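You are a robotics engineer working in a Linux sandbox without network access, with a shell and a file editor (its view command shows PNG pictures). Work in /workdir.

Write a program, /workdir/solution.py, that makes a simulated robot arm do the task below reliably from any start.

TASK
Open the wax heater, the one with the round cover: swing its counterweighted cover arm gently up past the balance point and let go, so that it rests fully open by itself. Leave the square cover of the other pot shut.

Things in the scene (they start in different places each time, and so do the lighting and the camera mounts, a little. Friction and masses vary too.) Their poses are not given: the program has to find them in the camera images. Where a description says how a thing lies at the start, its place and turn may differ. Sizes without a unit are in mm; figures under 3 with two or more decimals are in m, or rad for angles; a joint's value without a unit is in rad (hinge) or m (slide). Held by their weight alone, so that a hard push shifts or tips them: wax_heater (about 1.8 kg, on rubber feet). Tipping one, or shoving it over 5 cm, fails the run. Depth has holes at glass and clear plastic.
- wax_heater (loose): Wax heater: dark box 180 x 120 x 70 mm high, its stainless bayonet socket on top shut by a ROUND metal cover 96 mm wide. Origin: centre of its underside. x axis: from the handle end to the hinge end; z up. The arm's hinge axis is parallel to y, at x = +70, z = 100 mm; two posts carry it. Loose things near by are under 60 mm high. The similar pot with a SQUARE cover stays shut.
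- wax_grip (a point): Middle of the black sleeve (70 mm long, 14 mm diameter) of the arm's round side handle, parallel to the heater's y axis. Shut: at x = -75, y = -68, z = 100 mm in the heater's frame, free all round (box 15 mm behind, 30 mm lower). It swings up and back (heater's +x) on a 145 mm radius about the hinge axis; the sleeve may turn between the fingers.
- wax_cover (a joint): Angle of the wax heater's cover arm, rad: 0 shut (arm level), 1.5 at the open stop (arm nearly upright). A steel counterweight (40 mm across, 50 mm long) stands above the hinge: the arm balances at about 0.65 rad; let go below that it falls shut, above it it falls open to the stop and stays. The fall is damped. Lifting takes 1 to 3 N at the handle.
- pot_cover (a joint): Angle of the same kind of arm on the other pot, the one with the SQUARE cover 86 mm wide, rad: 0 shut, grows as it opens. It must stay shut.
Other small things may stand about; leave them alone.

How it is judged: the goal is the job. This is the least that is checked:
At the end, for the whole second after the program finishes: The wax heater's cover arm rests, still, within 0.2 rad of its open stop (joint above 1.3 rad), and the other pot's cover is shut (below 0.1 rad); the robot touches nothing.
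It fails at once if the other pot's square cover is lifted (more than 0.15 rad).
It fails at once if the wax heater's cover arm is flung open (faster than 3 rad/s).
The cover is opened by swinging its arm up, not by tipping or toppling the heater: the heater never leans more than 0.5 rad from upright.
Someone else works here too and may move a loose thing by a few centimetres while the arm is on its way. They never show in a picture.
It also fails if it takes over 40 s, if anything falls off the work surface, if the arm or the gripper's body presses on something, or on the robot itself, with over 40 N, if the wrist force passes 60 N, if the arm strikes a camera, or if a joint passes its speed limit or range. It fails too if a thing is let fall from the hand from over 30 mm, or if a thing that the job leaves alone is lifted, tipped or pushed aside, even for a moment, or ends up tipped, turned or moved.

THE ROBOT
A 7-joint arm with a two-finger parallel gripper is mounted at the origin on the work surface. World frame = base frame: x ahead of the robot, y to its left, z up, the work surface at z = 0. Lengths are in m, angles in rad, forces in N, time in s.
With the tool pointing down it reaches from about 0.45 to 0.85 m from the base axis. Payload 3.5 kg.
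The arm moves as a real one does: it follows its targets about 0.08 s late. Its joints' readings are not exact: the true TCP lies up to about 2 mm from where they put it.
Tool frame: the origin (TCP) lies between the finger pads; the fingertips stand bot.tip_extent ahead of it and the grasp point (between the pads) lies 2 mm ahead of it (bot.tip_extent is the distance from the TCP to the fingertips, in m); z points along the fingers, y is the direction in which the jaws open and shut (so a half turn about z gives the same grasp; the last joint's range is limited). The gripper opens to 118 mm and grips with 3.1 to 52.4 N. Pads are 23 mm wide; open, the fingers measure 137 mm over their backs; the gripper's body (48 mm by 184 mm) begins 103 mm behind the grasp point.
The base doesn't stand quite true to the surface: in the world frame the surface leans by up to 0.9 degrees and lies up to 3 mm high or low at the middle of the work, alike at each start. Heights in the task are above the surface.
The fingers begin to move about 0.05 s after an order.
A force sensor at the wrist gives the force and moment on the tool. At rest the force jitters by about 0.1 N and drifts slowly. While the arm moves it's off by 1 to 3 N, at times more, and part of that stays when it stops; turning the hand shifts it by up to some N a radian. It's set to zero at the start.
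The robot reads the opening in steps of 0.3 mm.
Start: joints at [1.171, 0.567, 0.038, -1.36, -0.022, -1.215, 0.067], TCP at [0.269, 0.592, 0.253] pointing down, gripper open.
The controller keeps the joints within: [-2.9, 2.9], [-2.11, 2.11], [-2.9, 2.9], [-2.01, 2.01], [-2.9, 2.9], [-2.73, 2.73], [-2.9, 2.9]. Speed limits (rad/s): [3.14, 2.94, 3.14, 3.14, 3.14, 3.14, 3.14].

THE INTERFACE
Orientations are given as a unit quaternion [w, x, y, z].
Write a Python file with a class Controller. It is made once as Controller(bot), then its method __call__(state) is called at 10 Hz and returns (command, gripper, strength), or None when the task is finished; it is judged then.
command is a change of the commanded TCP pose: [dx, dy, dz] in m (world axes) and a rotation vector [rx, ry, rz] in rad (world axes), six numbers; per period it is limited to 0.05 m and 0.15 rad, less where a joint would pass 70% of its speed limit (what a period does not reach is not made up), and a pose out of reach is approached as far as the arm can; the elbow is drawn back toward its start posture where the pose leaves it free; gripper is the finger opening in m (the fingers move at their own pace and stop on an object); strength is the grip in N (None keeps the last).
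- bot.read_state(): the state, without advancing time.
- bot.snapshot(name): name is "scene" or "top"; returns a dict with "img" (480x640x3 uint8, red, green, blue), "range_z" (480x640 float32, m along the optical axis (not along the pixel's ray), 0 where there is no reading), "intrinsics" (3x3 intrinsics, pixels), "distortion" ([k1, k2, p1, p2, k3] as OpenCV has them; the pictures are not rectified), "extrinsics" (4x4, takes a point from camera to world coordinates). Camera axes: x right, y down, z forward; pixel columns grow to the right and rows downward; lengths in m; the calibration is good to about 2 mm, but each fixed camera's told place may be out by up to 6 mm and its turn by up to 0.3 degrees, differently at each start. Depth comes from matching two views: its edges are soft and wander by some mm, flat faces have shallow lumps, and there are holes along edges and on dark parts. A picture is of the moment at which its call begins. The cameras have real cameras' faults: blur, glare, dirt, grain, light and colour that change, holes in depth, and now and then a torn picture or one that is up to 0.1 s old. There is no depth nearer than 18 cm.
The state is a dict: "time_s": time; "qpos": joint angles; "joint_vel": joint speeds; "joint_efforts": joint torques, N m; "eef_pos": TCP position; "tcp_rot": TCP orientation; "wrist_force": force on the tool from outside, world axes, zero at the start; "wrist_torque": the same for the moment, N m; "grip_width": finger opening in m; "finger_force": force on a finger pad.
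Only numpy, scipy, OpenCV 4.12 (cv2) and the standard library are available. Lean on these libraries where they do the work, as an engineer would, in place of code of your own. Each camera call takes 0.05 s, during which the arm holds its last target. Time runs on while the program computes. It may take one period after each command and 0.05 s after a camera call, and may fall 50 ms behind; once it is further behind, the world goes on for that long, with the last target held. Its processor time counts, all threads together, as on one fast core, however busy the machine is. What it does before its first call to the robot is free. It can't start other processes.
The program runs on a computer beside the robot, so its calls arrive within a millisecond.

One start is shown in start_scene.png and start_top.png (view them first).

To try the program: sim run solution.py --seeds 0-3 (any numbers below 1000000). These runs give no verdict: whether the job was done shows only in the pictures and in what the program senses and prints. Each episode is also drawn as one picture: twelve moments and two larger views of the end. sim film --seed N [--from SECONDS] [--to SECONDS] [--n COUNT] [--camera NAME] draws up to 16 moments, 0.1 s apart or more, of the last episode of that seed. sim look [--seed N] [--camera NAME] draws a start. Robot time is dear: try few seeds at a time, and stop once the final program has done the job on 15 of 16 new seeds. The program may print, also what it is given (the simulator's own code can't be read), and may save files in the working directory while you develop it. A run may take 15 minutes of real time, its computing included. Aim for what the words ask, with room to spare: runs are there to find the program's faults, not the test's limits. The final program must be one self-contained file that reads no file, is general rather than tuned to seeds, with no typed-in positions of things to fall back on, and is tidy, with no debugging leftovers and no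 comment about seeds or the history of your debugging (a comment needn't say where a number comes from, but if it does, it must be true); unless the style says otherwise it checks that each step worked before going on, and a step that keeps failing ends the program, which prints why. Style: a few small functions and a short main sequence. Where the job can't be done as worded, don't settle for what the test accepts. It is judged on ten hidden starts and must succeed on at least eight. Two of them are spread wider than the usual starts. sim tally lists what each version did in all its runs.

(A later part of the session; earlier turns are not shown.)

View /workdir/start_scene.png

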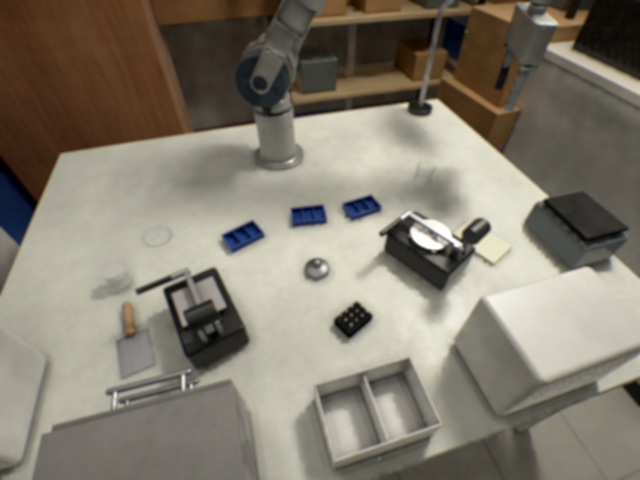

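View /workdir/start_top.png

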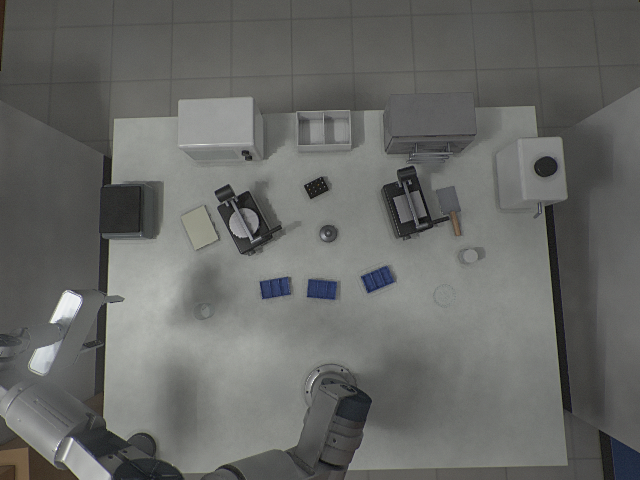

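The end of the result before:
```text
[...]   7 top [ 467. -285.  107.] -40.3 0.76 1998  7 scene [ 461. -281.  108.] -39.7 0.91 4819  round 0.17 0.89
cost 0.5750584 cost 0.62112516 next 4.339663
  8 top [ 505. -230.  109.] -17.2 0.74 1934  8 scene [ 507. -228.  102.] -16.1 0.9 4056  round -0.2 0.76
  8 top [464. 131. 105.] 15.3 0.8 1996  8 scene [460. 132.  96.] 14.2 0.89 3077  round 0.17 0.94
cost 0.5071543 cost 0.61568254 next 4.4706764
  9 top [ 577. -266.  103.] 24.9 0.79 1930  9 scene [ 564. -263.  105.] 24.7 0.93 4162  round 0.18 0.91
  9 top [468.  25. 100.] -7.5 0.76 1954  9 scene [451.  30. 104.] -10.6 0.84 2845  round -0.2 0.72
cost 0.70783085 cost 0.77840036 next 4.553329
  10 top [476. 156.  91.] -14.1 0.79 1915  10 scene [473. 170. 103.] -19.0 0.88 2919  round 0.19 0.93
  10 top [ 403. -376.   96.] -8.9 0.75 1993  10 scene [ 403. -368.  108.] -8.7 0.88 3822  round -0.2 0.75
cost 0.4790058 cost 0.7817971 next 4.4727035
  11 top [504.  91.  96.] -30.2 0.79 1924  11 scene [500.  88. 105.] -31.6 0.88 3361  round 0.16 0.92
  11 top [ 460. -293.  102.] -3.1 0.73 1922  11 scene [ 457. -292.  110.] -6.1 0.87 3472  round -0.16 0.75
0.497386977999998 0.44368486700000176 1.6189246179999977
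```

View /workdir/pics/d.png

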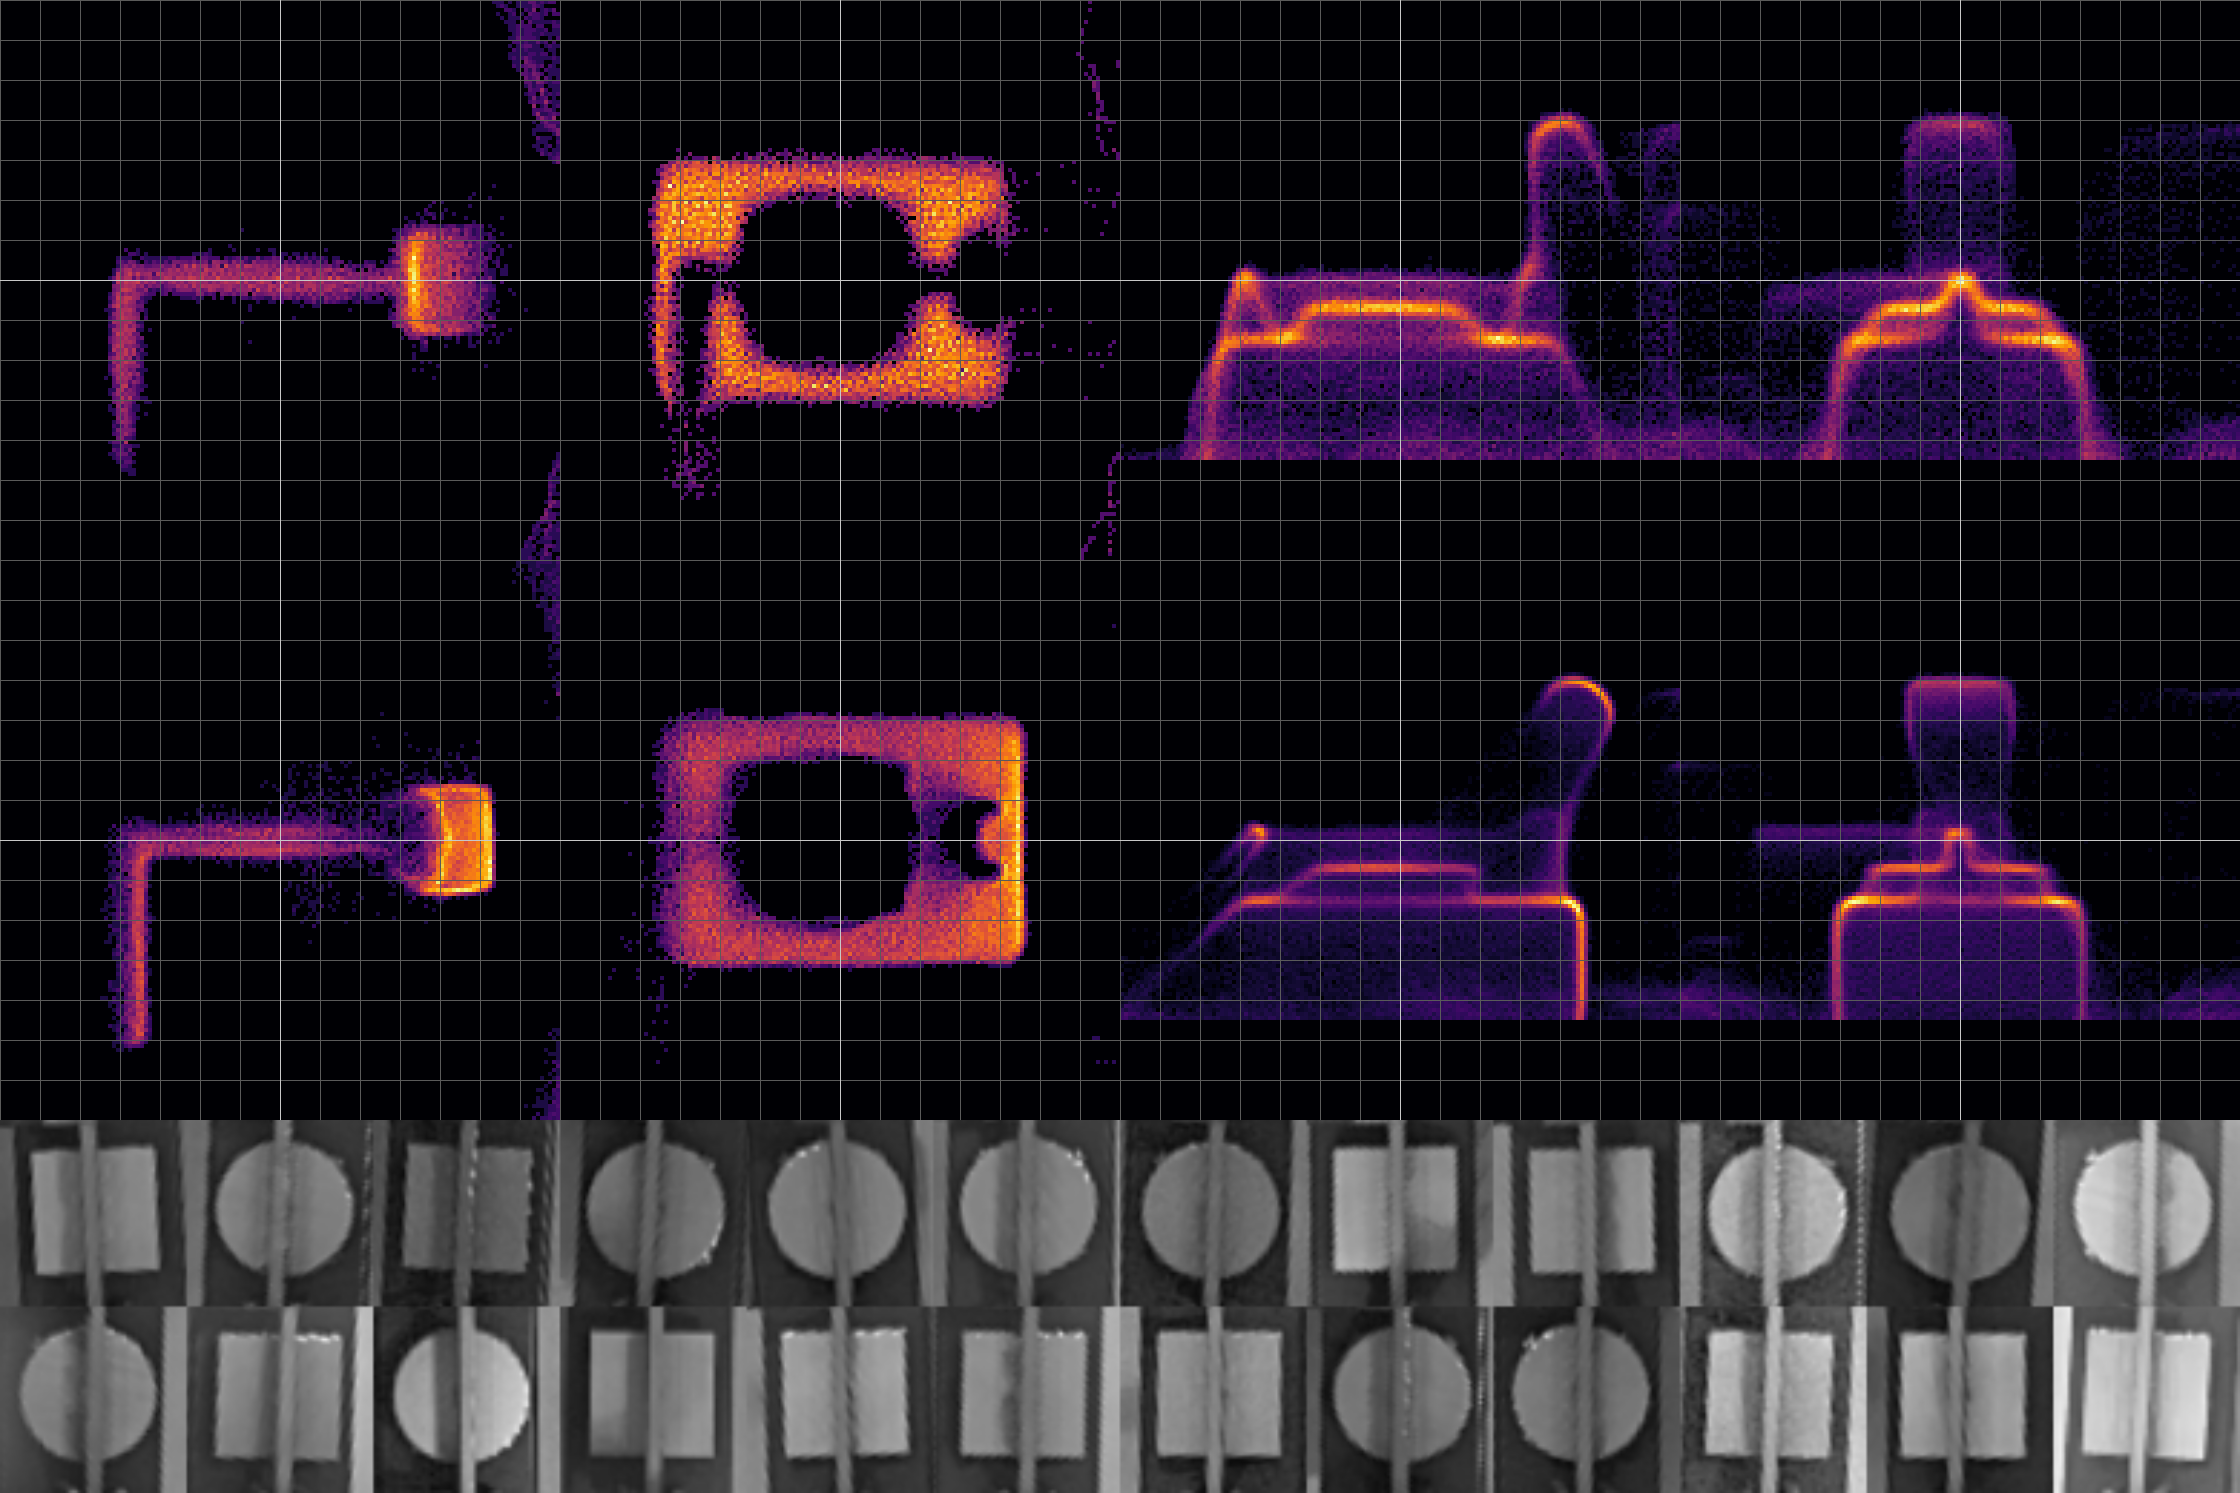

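```bash
cd /workdir; cat > solution.py <<'E'
"""Open the wax heater: find the pot with the round cover, pinch its handle, swing it up, let go."""
import cv2
import numpy as np
from scipy.optimize import least_squares
from scipy.spatial.transform import Rotation

# A pot in its own frame, cover shut (m).
HINGE = np.array([0.070, 0.0, 0.100])
GRIP = np.array([-0.075, -0.068, 0.100])
COVER = np.array([-0.005, 0.0, 0.086])      # middle of the cover's top face
WEIGHT = np.array([0.083, 0.0, 0.160])      # middle of the counterweight
SLEEVE_WIDTH = 0.014

# Bounds of the arm's work area, and the cell size of its height map (m).
AREA_LOW, AREA_HIGH, CELL = np.array([0.20, -0.65]), np.array([0.95, 0.65]), 0.005

PERIOD = 0.1
UP = np.array([0.0, 0.0, 1.0])
TRAVEL_LIFT, HOVER_LIFT = 0.150, 0.055      # TCP above the shut handle (m)
APPROACH_WIDTH, RELEASE_WIDTH = 0.060, 0.100
TOUCH_GRIP, HOLD_GRIP = 4.0, 12.0           # N
RELEASE_ANGLE, OPEN_ANGLE = 1.30, 1.38      # let go at the first; seen as open above the second
SWING_TIME = 4.5
ATTEMPTS, LAST_START = 3, 26.0              # no attempt begins later than LAST_START (s)


class Failure(Exception):
    """A step did not work; the message says why."""


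# ---------------------------------------------------------------- geometry

def frame(rotation, origin):
    pose = np.eye(4)
    pose[:3, :3], pose[:3, 3] = rotation.as_matrix(), origin
    return pose


def planar(x, y, yaw):
    return frame(Rotation.from_euler("z", yaw), [x, y, 0.0])


def to_world(pose, points):
    return np.einsum("ij,...j->...i", pose[:3, :3], points) + pose[:3, 3]


def to_local(pose, points):
    return to_world(np.linalg.inv(pose), points)


def swung(points, angle):
    """Where points of the shut cover arm are once it has opened by angle."""
    return to_world(frame(Rotation.from_euler("y", angle), HINGE), points - HINGE)


def bearing(vector):
    return np.arctan2(vector[1], vector[0])


def wrap(angle, turn=2 * np.pi):
    return (angle + turn / 2) % turn - turn / 2


def box_distance(points, centre, half):
    excess = np.abs(points - centre) - half
    return np.linalg.norm(np.maximum(excess, 0), axis=-1) + np.minimum(excess.max(axis=-1), 0)


def rod_distance(points, centre, radius, half_length, axis):
    offset = points - centre
    radial = np.linalg.norm(np.delete(offset, axis, axis=-1), axis=-1)
    return box_distance(np.stack([radial, offset[..., axis]], -1), 0.0, [radius, half_length])


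def arm_distance(points):
    """Signed distance to the shut cover arm: cover, bar, handle and counterweight."""
    return np.min([rod_distance(points, COVER - 0.004 * UP, 0.048, 0.004, 2),
                   box_distance(points, [0.0, 0.0, 0.100], [0.075, 0.007, 0.005]),
                   rod_distance(points, [-0.075, -0.050, 0.100], 0.007, 0.053, 1),
                   rod_distance(points, WEIGHT, 0.020, 0.025, 1)], axis=0)


def pot_distance(points):
    """Signed distance to a whole shut pot."""
    return np.minimum(arm_distance(points), box_distance(points, 0.035 * UP, [0.090, 0.060, 0.035]))


# ---------------------------------------------------------------- seeing

def point_cloud(shots):
    """World points over the work area, from the median depth of one camera's pictures."""
    shot = shots[0]
    depth = np.median([s["range_z"] for s in shots], axis=0)
    rows, cols = np.nonzero(depth)
    pixels = np.float32(np.c_[cols, rows])[:, None]
    rays = cv2.undistortPoints(pixels, shot["intrinsics"], shot["distortion"])[:, 0]
    points = to_world(shot["extrinsics"], np.c_[rays, np.ones(len(rays))] * depth[rows, cols, None])
    return points[np.all((points[:, :2] > AREA_LOW) & (points[:, :2] < AREA_HIGH), axis=1)]


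def surface_frame(points):
    """A frame whose xy plane is the work surface."""
    points = points[::15]
    terms, plane = np.c_[points[:, :2], np.ones(len(points))], np.zeros(3)
    for band in (0.030, 0.015, 0.008, 0.005):
        near = np.abs(points[:, 2] - terms @ plane) < band
        plane = np.linalg.lstsq(terms[near], points[near, 2], rcond=None)[0]
    return frame(Rotation.from_rotvec([plane[1], -plane[0], 0.0]), plane[2] * UP)


def pot_template():
    """Height map of a shut pot, and a mask of its cells plus a rim of bare surface."""
    side, levels = np.arange(-26, 27) * CELL, np.arange(0, 0.19, 0.004)
    grid = np.stack(np.meshgrid(side, side, levels, indexing="ij"), -1)
    heights = np.float32(np.max((pot_distance(grid) < 0.001) * levels, axis=2))
    return heights, cv2.dilate(np.float32(heights > 0), np.ones((7, 7)))


POT_TEMPLATE = pot_template()


def search_pots(points, base, low, high, count):
    """Rough poses of the count best matches to a pot, between low and high in the base frame."""
    points = to_local(base, points)
    points = points[np.all((points[:, :2] > low) & (points[:, :2] < high), axis=1)]
    heights = np.zeros(np.ceil((high - low) / CELL).astype(int) + 1, np.float32)
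    np.maximum.at(heights, tuple(np.round((points[:, :2] - low) / CELL).astype(int).T), np.float32(points[:, 2]))
    heights = cv2.morphologyEx(heights, cv2.MORPH_CLOSE, np.ones((3, 3)))
    size = len(POT_TEMPLATE[0])
    half, yaws, costs = size // 2, np.arange(-180.0, 180.0, 6.0), []
    for yaw in yaws:
        turn = cv2.getRotationMatrix2D((half, half), yaw, 1.0)
        shape, mask = (cv2.warpAffine(layer, turn, (size, size)) for layer in POT_TEMPLATE)
        costs.append(cv2.matchTemplate(heights, shape, cv2.TM_SQDIFF, mask=mask))
    costs, poses = np.array(costs), []
    for _ in range(count):
        k, i, j = np.unravel_index(costs.argmin(), costs.shape)
        poses.append(base @ planar(*(low + CELL * (np.array([i, j]) + half)), np.radians(yaws[k])))
        costs[:, max(i - 20, 0):i + 20, max(j - 20, 0):j + 20] = np.inf
    return poses


def points_near(points, pose, low, high):
    """The points above the low clutter and within a box, in the pot's frame."""
    local = to_local(pose, points)
    return local[np.all((local > low) & (local < high), axis=1)]


def fit_pot(points, pose):
    """Slide and turn a rough pose on the surface until the pot fits the points."""
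    for reach, scale in ((0.025, 0.006), (0.012, 0.003)):
        local = points_near(points, pose, [-0.15, -0.15, 0.06], [0.15, 0.15, 0.19])
        local = local[pot_distance(local) < reach][::2]
        if len(local) < 250:
            raise Failure("too little of the pot is in view")
        fit = least_squares(lambda p: pot_distance(to_local(planar(*p), local)), np.zeros(3),
                            loss="cauchy", f_scale=scale, x_scale=[1, 1, 10], ftol=1e-4)
        pose = pose @ planar(*fit.x)
    if np.mean(np.abs(fit.fun) < 0.004) < 0.6:
        raise Failure("what the camera sees does not fit a shut pot")
    return pose


def roundness(shots, pose):
    """How much better the cover matches a circle than a square; positive means round."""
    shot = shots[0]
    grey = np.median([cv2.cvtColor(s["img"], cv2.COLOR_RGB2GRAY) for s in shots], axis=0)
    x, y = np.mgrid[-32:33, -32:33] * 0.002
    grid = to_world(pose, COVER + np.c_[x.ravel(), y.ravel(), np.zeros(x.size)])
    pixels = cv2.projectPoints(to_local(shot["extrinsics"], grid), np.zeros(3), np.zeros(3),
                               shot["intrinsics"], shot["distortion"])[0]
    view = cv2.remap(np.float32(grey), np.float32(pixels).reshape(*x.shape, 2), None, cv2.INTER_LINEAR)
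    x, y = np.abs(x[5:-5, 5:-5]), np.abs(y[5:-5, 5:-5])
    beside_bar = np.float32(y > 0.014)
    circle, square = (cv2.matchTemplate(view, np.float32(shape), cv2.TM_CCOEFF_NORMED, mask=beside_bar).max()
                      for shape in (np.hypot(x, y) < 0.048, np.maximum(x, y) < 0.043))
    return circle - square


class Heater:
    """The wax heater's pose: picked out by the top camera, then followed by the scene camera."""

    def __init__(self, bot):
        self.bot = bot
        top_shots = self.shots("top")
        top, scene = point_cloud(top_shots), point_cloud(self.shots("scene"))
        pots = [fit_pot(top, p) for p in search_pots(top, surface_frame(top), AREA_LOW, AREA_HIGH, 2)]
        scores = [roundness(top_shots, p) for p in pots]
        if not (max(scores) > 0 and np.ptp(scores) > 0.1):
            raise Failure(f"cannot tell the round cover from the square one (scores {np.round(scores, 2)})")
        from_top = pots[np.argmax(scores)]
        surface = surface_frame(scene)
        on_surface = np.linalg.inv(surface) @ from_top
        self.pose = fit_pot(scene, surface @ planar(*on_surface[:2, 3], bearing(on_surface[:, 0])))
        # Both cameras' mounts are a little off, so take the middle of their answers.
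        self.scene_offset = (to_world(from_top, COVER) - to_world(self.pose, COVER)) / 2
        self.pose[:3, 3] += self.scene_offset

    def shots(self, camera):
        return [self.bot.snapshot(camera) for _ in range(3)]

    def points(self):
        """A fresh scene cloud without the hand."""
        points = point_cloud(self.shots("scene")) + self.scene_offset
        state = self.bot.read_state()
        in_hand = to_local(frame(tool_rotation(state), state["eef_pos"]), points)
        fingers = box_distance(in_hand, -0.05 * UP, [0.012, state["grip_width"] / 2 + 0.012, 0.065])
        body = box_distance(in_hand, -0.25 * UP, [0.024, 0.092, 0.150])
        return points[np.minimum(fingers, body) > 0.010]

    def handle(self, angle=0.0):
        return to_world(self.pose, swung(GRIP, angle))

    def look_again(self):
        """Update the pose of the shut heater; returns how far its handle has moved."""
        before, points, window = self.handle(), self.points(), np.full(2, 0.21)
        self.pose = fit_pot(points, search_pots(points, self.pose, -window, window, 1)[0])
        return np.linalg.norm(self.handle() - before)

    def cover_angle(self):
        """The angle at which the cover arm explains most of what the scene camera sees."""
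        local = points_near(self.points(), self.pose, [-0.11, -0.12, 0.08], [0.19, 0.07, 0.28])
        angles = np.arange(0.0, 1.65, 0.04)
        support = [np.sum(np.exp(-(arm_distance(swung(local, -a)) / 0.006) ** 2)) for a in angles]
        if max(support) < 100:
            raise Failure("cannot see the cover arm")
        return angles[np.argmax(support)]


# ---------------------------------------------------------------- moving

def tool_rotation(state):
    return Rotation.from_quat(np.roll(state["tcp_rot"], -1))


def pointing_down(yaw):
    return Rotation.from_euler("xz", [np.pi, yaw])


def ease(duration):
    """Progress from 0 to 1 with a soft start and stop, one value per period."""
    return (1 - np.cos(np.linspace(0, np.pi, max(int(np.ceil(duration / PERIOD)), 2) + 1))) / 2


class Arm:
    """Motions as generators that yield one command per period."""

    def __init__(self, bot):
        self.state = bot.read_state()
        self.width, self.strength = APPROACH_WIDTH, TOUCH_GRIP

    @property
    def position(self):
        return self.state["eef_pos"]

    @property
    def force(self):
        return self.state["wrist_force"]

    def step(self, shift=np.zeros(3), turn=np.zeros(3)):
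        yield np.r_[shift, turn], self.width, self.strength

    def wait(self, duration):
        for _ in range(round(duration / PERIOD)):
            yield from self.step()

    def set_fingers(self, width, strength):
        """Order an opening and wait until the fingers have stopped."""
        self.width, self.strength = width, strength
        yield from self.wait(0.2)
        for _ in range(25):
            before = self.state["grip_width"]
            yield from self.step()
            if abs(self.state["grip_width"] - before) < 0.0005:
                return

    def travel(self, goal, yaw):
        """Sweep round the base to goal, turning the hand to yaw or yaw + pi, whichever twists it less."""
        def polar(position, twist):
            return np.array([np.hypot(*position[:2]), bearing(position), position[2], twist])

        start = polar(self.position, wrap(bearing(tool_rotation(self.state).apply([1, 0, 0])) - bearing(self.position)))
        change = polar(goal, wrap(yaw - bearing(goal), np.pi)) - start
        duration = max(np.max(np.abs(change) / [0.2, 0.55, 0.2, 0.8]), abs(change[1] + change[3]) / 0.8, 0.6)
        radius, azimuth, height, twist = (start + np.outer(ease(duration), change)).T
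        path = np.c_[radius * np.cos(azimuth), radius * np.sin(azimuth), height]
        for shift, turn in zip(np.diff(path, axis=0), np.diff(azimuth + twist)):
            yield from self.step(shift, turn * UP)
        yield from self.wait(0.2)

    def move(self, goal, speed, yaw=None, tolerance=0.003):
        """Go straight to goal (jaws as near yaw as a half turn allows), stopping at any contact."""
        for _ in range(3):
            shift, turn, rest_force = goal - self.position, np.zeros(3), self.force
            if yaw is not None:
                rotation = tool_rotation(self.state)
                now = bearing(rotation.apply([1, 0, 0]))
                turn = (pointing_down(now + wrap(yaw - now, np.pi)) * rotation.inv()).as_rotvec()
            for share in np.diff(ease(max(np.linalg.norm(shift) / speed, np.linalg.norm(turn) / 0.6))):
                yield from self.step(share * shift, share * turn)
                if np.linalg.norm(self.force - rest_force) > 10.0:
                    raise Failure("the hand touched something on its way")
            yield from self.wait(0.2)
            if np.linalg.norm(goal - self.position) < tolerance:
                return
        raise Failure(f"the arm cannot reach {np.round(goal, 3)}")


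# ---------------------------------------------------------------- the job

def jaw_yaw(heater):
    """Heading of the tool's x axis that makes the jaws shut across the handle."""
    return bearing(heater.pose[:, 1])


def straddle_handle(arm, heater):
    """Bring the open fingers round the handle, following the heater if it is moved meanwhile."""
    yield from arm.travel(heater.handle() + TRAVEL_LIFT * UP, jaw_yaw(heater))
    heater.look_again()
    for _ in range(4):
        yield from arm.move(heater.handle() + HOVER_LIFT * UP, 0.12, jaw_yaw(heater))
        if heater.look_again() > 0.005:
            continue
        yield from arm.move(heater.handle(), 0.05)
        if heater.look_again() < 0.008:
            return
        yield from arm.move(arm.position + HOVER_LIFT * UP, 0.08)
    raise Failure("the heater does not stay put")


def grasp_handle(arm, heater):
    """Shut lightly, give way to the finger that touches first, then hold."""
    across, free_force = heater.pose[:3, 0], arm.force
    yield from arm.set_fingers(0.0, TOUCH_GRIP)
    for _ in range(20):
        push = (arm.force - free_force) @ across
        print('DBG grasp',arm.state['time_s'],np.round(arm.force-free_force,1),arm.state['grip_width'],arm.state['finger_force'])
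        if abs(push) < 1.0:
            break
        yield from arm.step(across * np.clip(0.0002 * push, -0.001, 0.001))
    yield from arm.set_fingers(0.0, HOLD_GRIP)
    print('DBG held',np.round(1000*(to_local(heater.pose,arm.position)-GRIP),1),np.round(heater.scene_offset*1000,1),arm.state['grip_width'],np.round(arm.force-free_force,1))
    if abs(arm.state["grip_width"] - SLEEVE_WIDTH) > 0.004:
        raise Failure(f"the fingers shut to {1000 * arm.state['grip_width']:.0f} mm, not on the sleeve")
    return free_force


def swing_open(arm, heater, free_force):
    """Carry the handle along its arc, giving way to forces across the arc."""
    angles, start = RELEASE_ANGLE * ease(SWING_TIME), arm.position
    for before, angle in zip(angles, angles[1:]):
        shift = heater.handle(angle) - heater.handle(before)
        tangent, force = shift / np.linalg.norm(shift), arm.force - free_force
        print('DBG swing',round(angle,2),np.round(force@heater.pose[:3,:3],1),arm.state['grip_width'],np.round(1000*(arm.position-start-heater.handle(before)+heater.handle())))
        if np.linalg.norm(force) > 20.0:
            raise Failure("the cover arm resists")
        if arm.state["grip_width"] < SLEEVE_WIDTH / 2:
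            raise Failure("the handle slipped out of the fingers")
        across = force - (force @ tangent) * tangent
        excess = across - np.clip(across, -2.5, 2.5)
        yield from arm.step(shift + np.clip(0.0001 * excess, -0.001, 0.001))
    yield from arm.wait(0.2)
    print('DBG q',np.round(arm.state['qpos'],2),np.round(arm.position,3))


def let_go(arm, heater):
    """Open the fingers and lift them clear of the handle."""
    yield from arm.set_fingers(RELEASE_WIDTH, TOUCH_GRIP)
    yield from arm.wait(0.4)
    yield from arm.move(arm.position + 0.07 * UP, 0.08, tolerance=0.02)


def open_heater(bot, arm):
    heater = None
    for attempt in range(1, ATTEMPTS + 1):
        try:
            heater = heater or Heater(bot)
            yield from arm.step()
            arm.width = APPROACH_WIDTH
            yield from straddle_handle(arm, heater)
            free_force = yield from grasp_handle(arm, heater)
            yield from swing_open(arm, heater, free_force)
            yield from let_go(arm, heater)
            angle = heater.cover_angle()
            if angle < OPEN_ANGLE:
                raise Failure(f"the cover rests at {angle:.2f} rad")
            print(f"The cover rests open at {angle:.2f} rad.")
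            return
        except Failure as failure:
            print(f"Attempt {attempt} failed: {failure}.")
            return


class Controller:
    def __init__(self, bot):
        cv2.setNumThreads(1)
        self.arm = Arm(bot)
        self.job = open_heater(bot, self.arm)

    def __call__(self, state):
        self.arm.state = state
        return next(self.job, None)
E
cat > t2.py <<'E'
from solution import *
import pickle,time,itertools
cv2.setNumThreads(1)
class B:
    def __init__(s,i): s.d=itertools.cycle(pickle.load(open(f'data/s{i}.pkl','rb')))
    def snapshot(s,n): return next(s.d)[n]
    def read_state(s): return dict(eef_pos=np.array([.27,.59,.25]),tcp_rot=np.array([0,.84,.54,0]),grip_width=.1)
for i in range(12):
    b=B(i);t=time.process_time();h=Heater(b);t1=time.process_time();p=h.pose.copy()
    h.pose=p@planar(*np.random.uniform(-.05,.05,2),.3);h.look_again();t2=time.process_time()
    print(i,h.handle().round(3),(1000*(h.handle()-to_world(p,GRIP))).round(1),h.cover_angle(),round(t1-t,2),round(t2-t1,2))
E
python3 t2.py && sim run solution.py --seeds 0-1
```

```text
0 [0.522 0.196 0.106] [ 0.1 -0.2  0. ] 0.0 0.56 0.23
1 [ 0.527 -0.192  0.102] [ 0.1 -0.2  0. ] 0.0 0.52 0.25
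2 [0.393 0.21  0.105] [-0.  0. -0.] 0.0 0.49 0.23
3 [ 0.474 -0.299  0.105] [-0.2 -0.   0. ] 0.0 0.56 0.25
4 [0.554 0.085 0.099] [-0.  0.  0.] 0.0 0.51 0.26
5 [ 0.466 -0.172  0.104] [ 0. -0.  0.] 0.0 0.81 0.33
6 [0.457 0.088 0.1  ] [ 0.  0. -0.] 0.0 0.49 0.23
7 [ 0.465 -0.284  0.108] [-0.  0. -0.] 0.0 0.55 0.29
8 [0.462 0.132 0.101] [-0.2  0.3 -0. ] 0.0 0.68 0.25
9 [ 0.57  -0.262  0.104] [ 0. -0.  0.] 0.0 0.56 0.24
10 [0.473 0.168 0.096] [-0.1  0.1 -0. ] 0.0 0.53 0.27
11 [0.502 0.091 0.101] [-1.3 -5.7  0.1] 0.0 0.69 0.37
seed 0: ran (6.67 s, 0.87 s of it while the program computed)
  peaks (forces smoothed over 0.04 s; joint_speed as a share of its limit): {'wrist_N': 7.72, 'joint_speed': 0.28}
  printed:
    Attempt 1 failed: the hand touched something on its way.
seed 1: ran (16.39 s, 0.89 s of it while the program computed)
  peaks (forces smoothed over 0.04 s; joint_speed as a share of its limit): {'wrist_N': 7.67, 'joint_speed': 0.21}
  printed:
    DBG grasp 7.3167 [-2.2 -4.  -0.8] 0.013937999999999999 4.006851688027382
    DBG grasp 7.4167 [-1.7 -3.5 -1. ] 0.013937999999999999 4.004307836294174
    DBG grasp 7.5167 [-1.6 -1.9 -0.9] 0.013937999999999999 4.002511650323868
    DBG grasp 7.6167 [-0.9 -0.6 -1.4] 0.013937999999999999 4.001637026667595
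    DBG held [-1.2  0.1  0.4] [0.9 5.2 1.1] 0.013635 [ 0.4  0.9 -1.4]
    DBG swing 0.0 [ 1.   0.3 -1.4] 0.013635 [0. 0. 0.]
    DBG swing 0.01 [ 1.7  0.5 -1.2] 0.013635 [-0. -0. -0.]
    DBG swing 0.01 [ 2.   1.6 -1.3] 0.013635 [-0.  0. -1.]
    DBG swing 0.03 [ 2.3  4.2 -2.2] 0.013635 [-0. -0. -1.]
    DBG swing 0.04 [ 2.2  3.5 -2.4] 0.013635 [ 0. -0. -2.]
    DBG swing 0.06 [ 4.   0.2 -2. ] 0.013635 [-0. -0. -2.]
    DBG swing 0.08 [ 2.7 -1.3 -2.3] 0.013635 [-1. -0. -2.]
    DBG swing 0.1 [ 2.3 -1.9 -3.1] 0.013635 [-2. -0. -3.]
    DBG swing 0.12 [ 1.1 -1.  -2.7] 0.013635 [-3. -1. -3.]
    DBG swing 0.15 [-0.3 -0.2 -2.1] 0.013635 [-3. -1. -3.]
    DBG swing 0.18 [-1.2  2.  -2.4] 0.013635 [-3. -1. -3.]
    DBG swing 0.22 [-1.8  2.3 -2.5] 0.013635 [-3. -1. -3.]
    DBG swing 0.25 [-1.2  3.4 -1.8] 0.013635 [-2. -1. -4.]
    DBG swing 0.29 [ 0.4  3.7 -1.8] 0.013635 [-2. -1. -4.]
    DBG swing 0.32 [ 1.9  4.4 -3. ] 0.013635 [-2. -2. -4.]
    DBG swing 0.37 [ 2.5  4.3 -3.4] 0.013635 [-2. -2. -4.]
    DBG swing 0.41 [ 1.1  4.  -2.5] 0.013635 [-2. -2. -4.]
    DBG swing 0.45 [-1.   3.5 -1.4] 0.013635 [-2. -2. -4.]
    DBG swing 0.49 [-2.4  2.5 -0.8] 0.013635 [-2. -3. -3.]
    DBG swing 0.54 [-3.5  1.5  0.5] 0.013635 [-2. -3. -3.]
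    DBG swing 0.58 [-4.8  1.5  0.4] 0.013635 [-2. -3. -3.]
    DBG swing 0.63 [-5.1  0.7  1. ] 0.013635 [-2. -3. -3.]
    DBG swing 0.67 [-5.8  0.1  2.5] 0.013635 [-2. -3. -3.]
    DBG swing 0.72 [-6.2 -0.1  2.9] 0.013635 [-3. -3. -3.]
    DBG swing 0.76 [-6.  -0.1  2.8] 0.013635 [-3. -4. -2.]
    DBG swing 0.81 [-6.   1.4  3. ] 0.013635 [-3. -4. -2.]
    DBG swing 0.85 [-6.2  0.5  3.3] 0.013635 [-3. -4. -2.]
    DBG swing 0.89 [-5.3  0.8  3.4] 0.013635 [-3. -4. -1.]
    DBG swing 0.93 [-6.4  1.7  4.9] 0.013635 [-3. -4. -1.]
    DBG swing 0.97 [-5.5  2.7  5. ] 0.013635 [-3. -4. -0.]
    DBG swing 1.01 [-4.8  1.6  5.2] 0.013635 [-4. -4.  1.]
    DBG swing 1.05 [-5.1  1.6  5. ] 0.013635 [-4. -4.  1.]
    DBG swing 1.08 [-4.2  1.3  4.9] 0.013635 [-3. -3.  2.]
    DBG swing 1.12 [-3.1  1.   3.3] 0.013635 [-3. -3.  2.]
    DBG swing 1.15 [-1.4  1.1  3. ] 0.013635 [-3. -2.  3.]
    DBG swing 1.18 [-0.7 -0.7 -0.2] 0.013635 [-3. -2.  4.]
    DBG swing 1.2 [ 0.1 -1.7 -3.1] 0.013635 [-2. -1.  4.]
    DBG swing 1.22 [-0.6 -0.8 -2.1] 0.013635 [-2. -1.  4.]
    DBG swing 1.24 [-2.1 -1.   2.1] 0.013635 [-3. -2.  4.]
    DBG swing 1.26 [-2.5  0.1  5.5] 0.013635 [-3. -2.  4.]
    DBG swing 1.27 [-2.   0.6  4.9] 0.013635 [-3. -2.  4.]
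    DBG swing 1.29 [-1.6 -0.8  3.7] 0.013635 [-3. -1.  4.]
    DBG swing 1.29 [-1.2 -0.1  3.3] 0.013635 [-2. -1.  4.]
    DBG swing 1.3 [-1.5 -0.3  3.8] 0.013635 [-2. -1.  4.]
    DBG swing 1.3 [-1.6 -0.3  4. ] 0.013635 [-2. -0.  4.]
    DBG q [-0.11  0.5  -0.02 -1.49  0.01 -1.14  0.56] [ 0.597 -0.107  0.245]
    The cover rests open at 1.52 rad.
seed 0 drawn, picture: /workdir/pics/film_14_0.png
seed 1 drawn, picture: /workdir/pics/film_14_1.png
2 run
```

View /workdir/pics/film_14_0.png

View /workdir/pics/film_14_1.png

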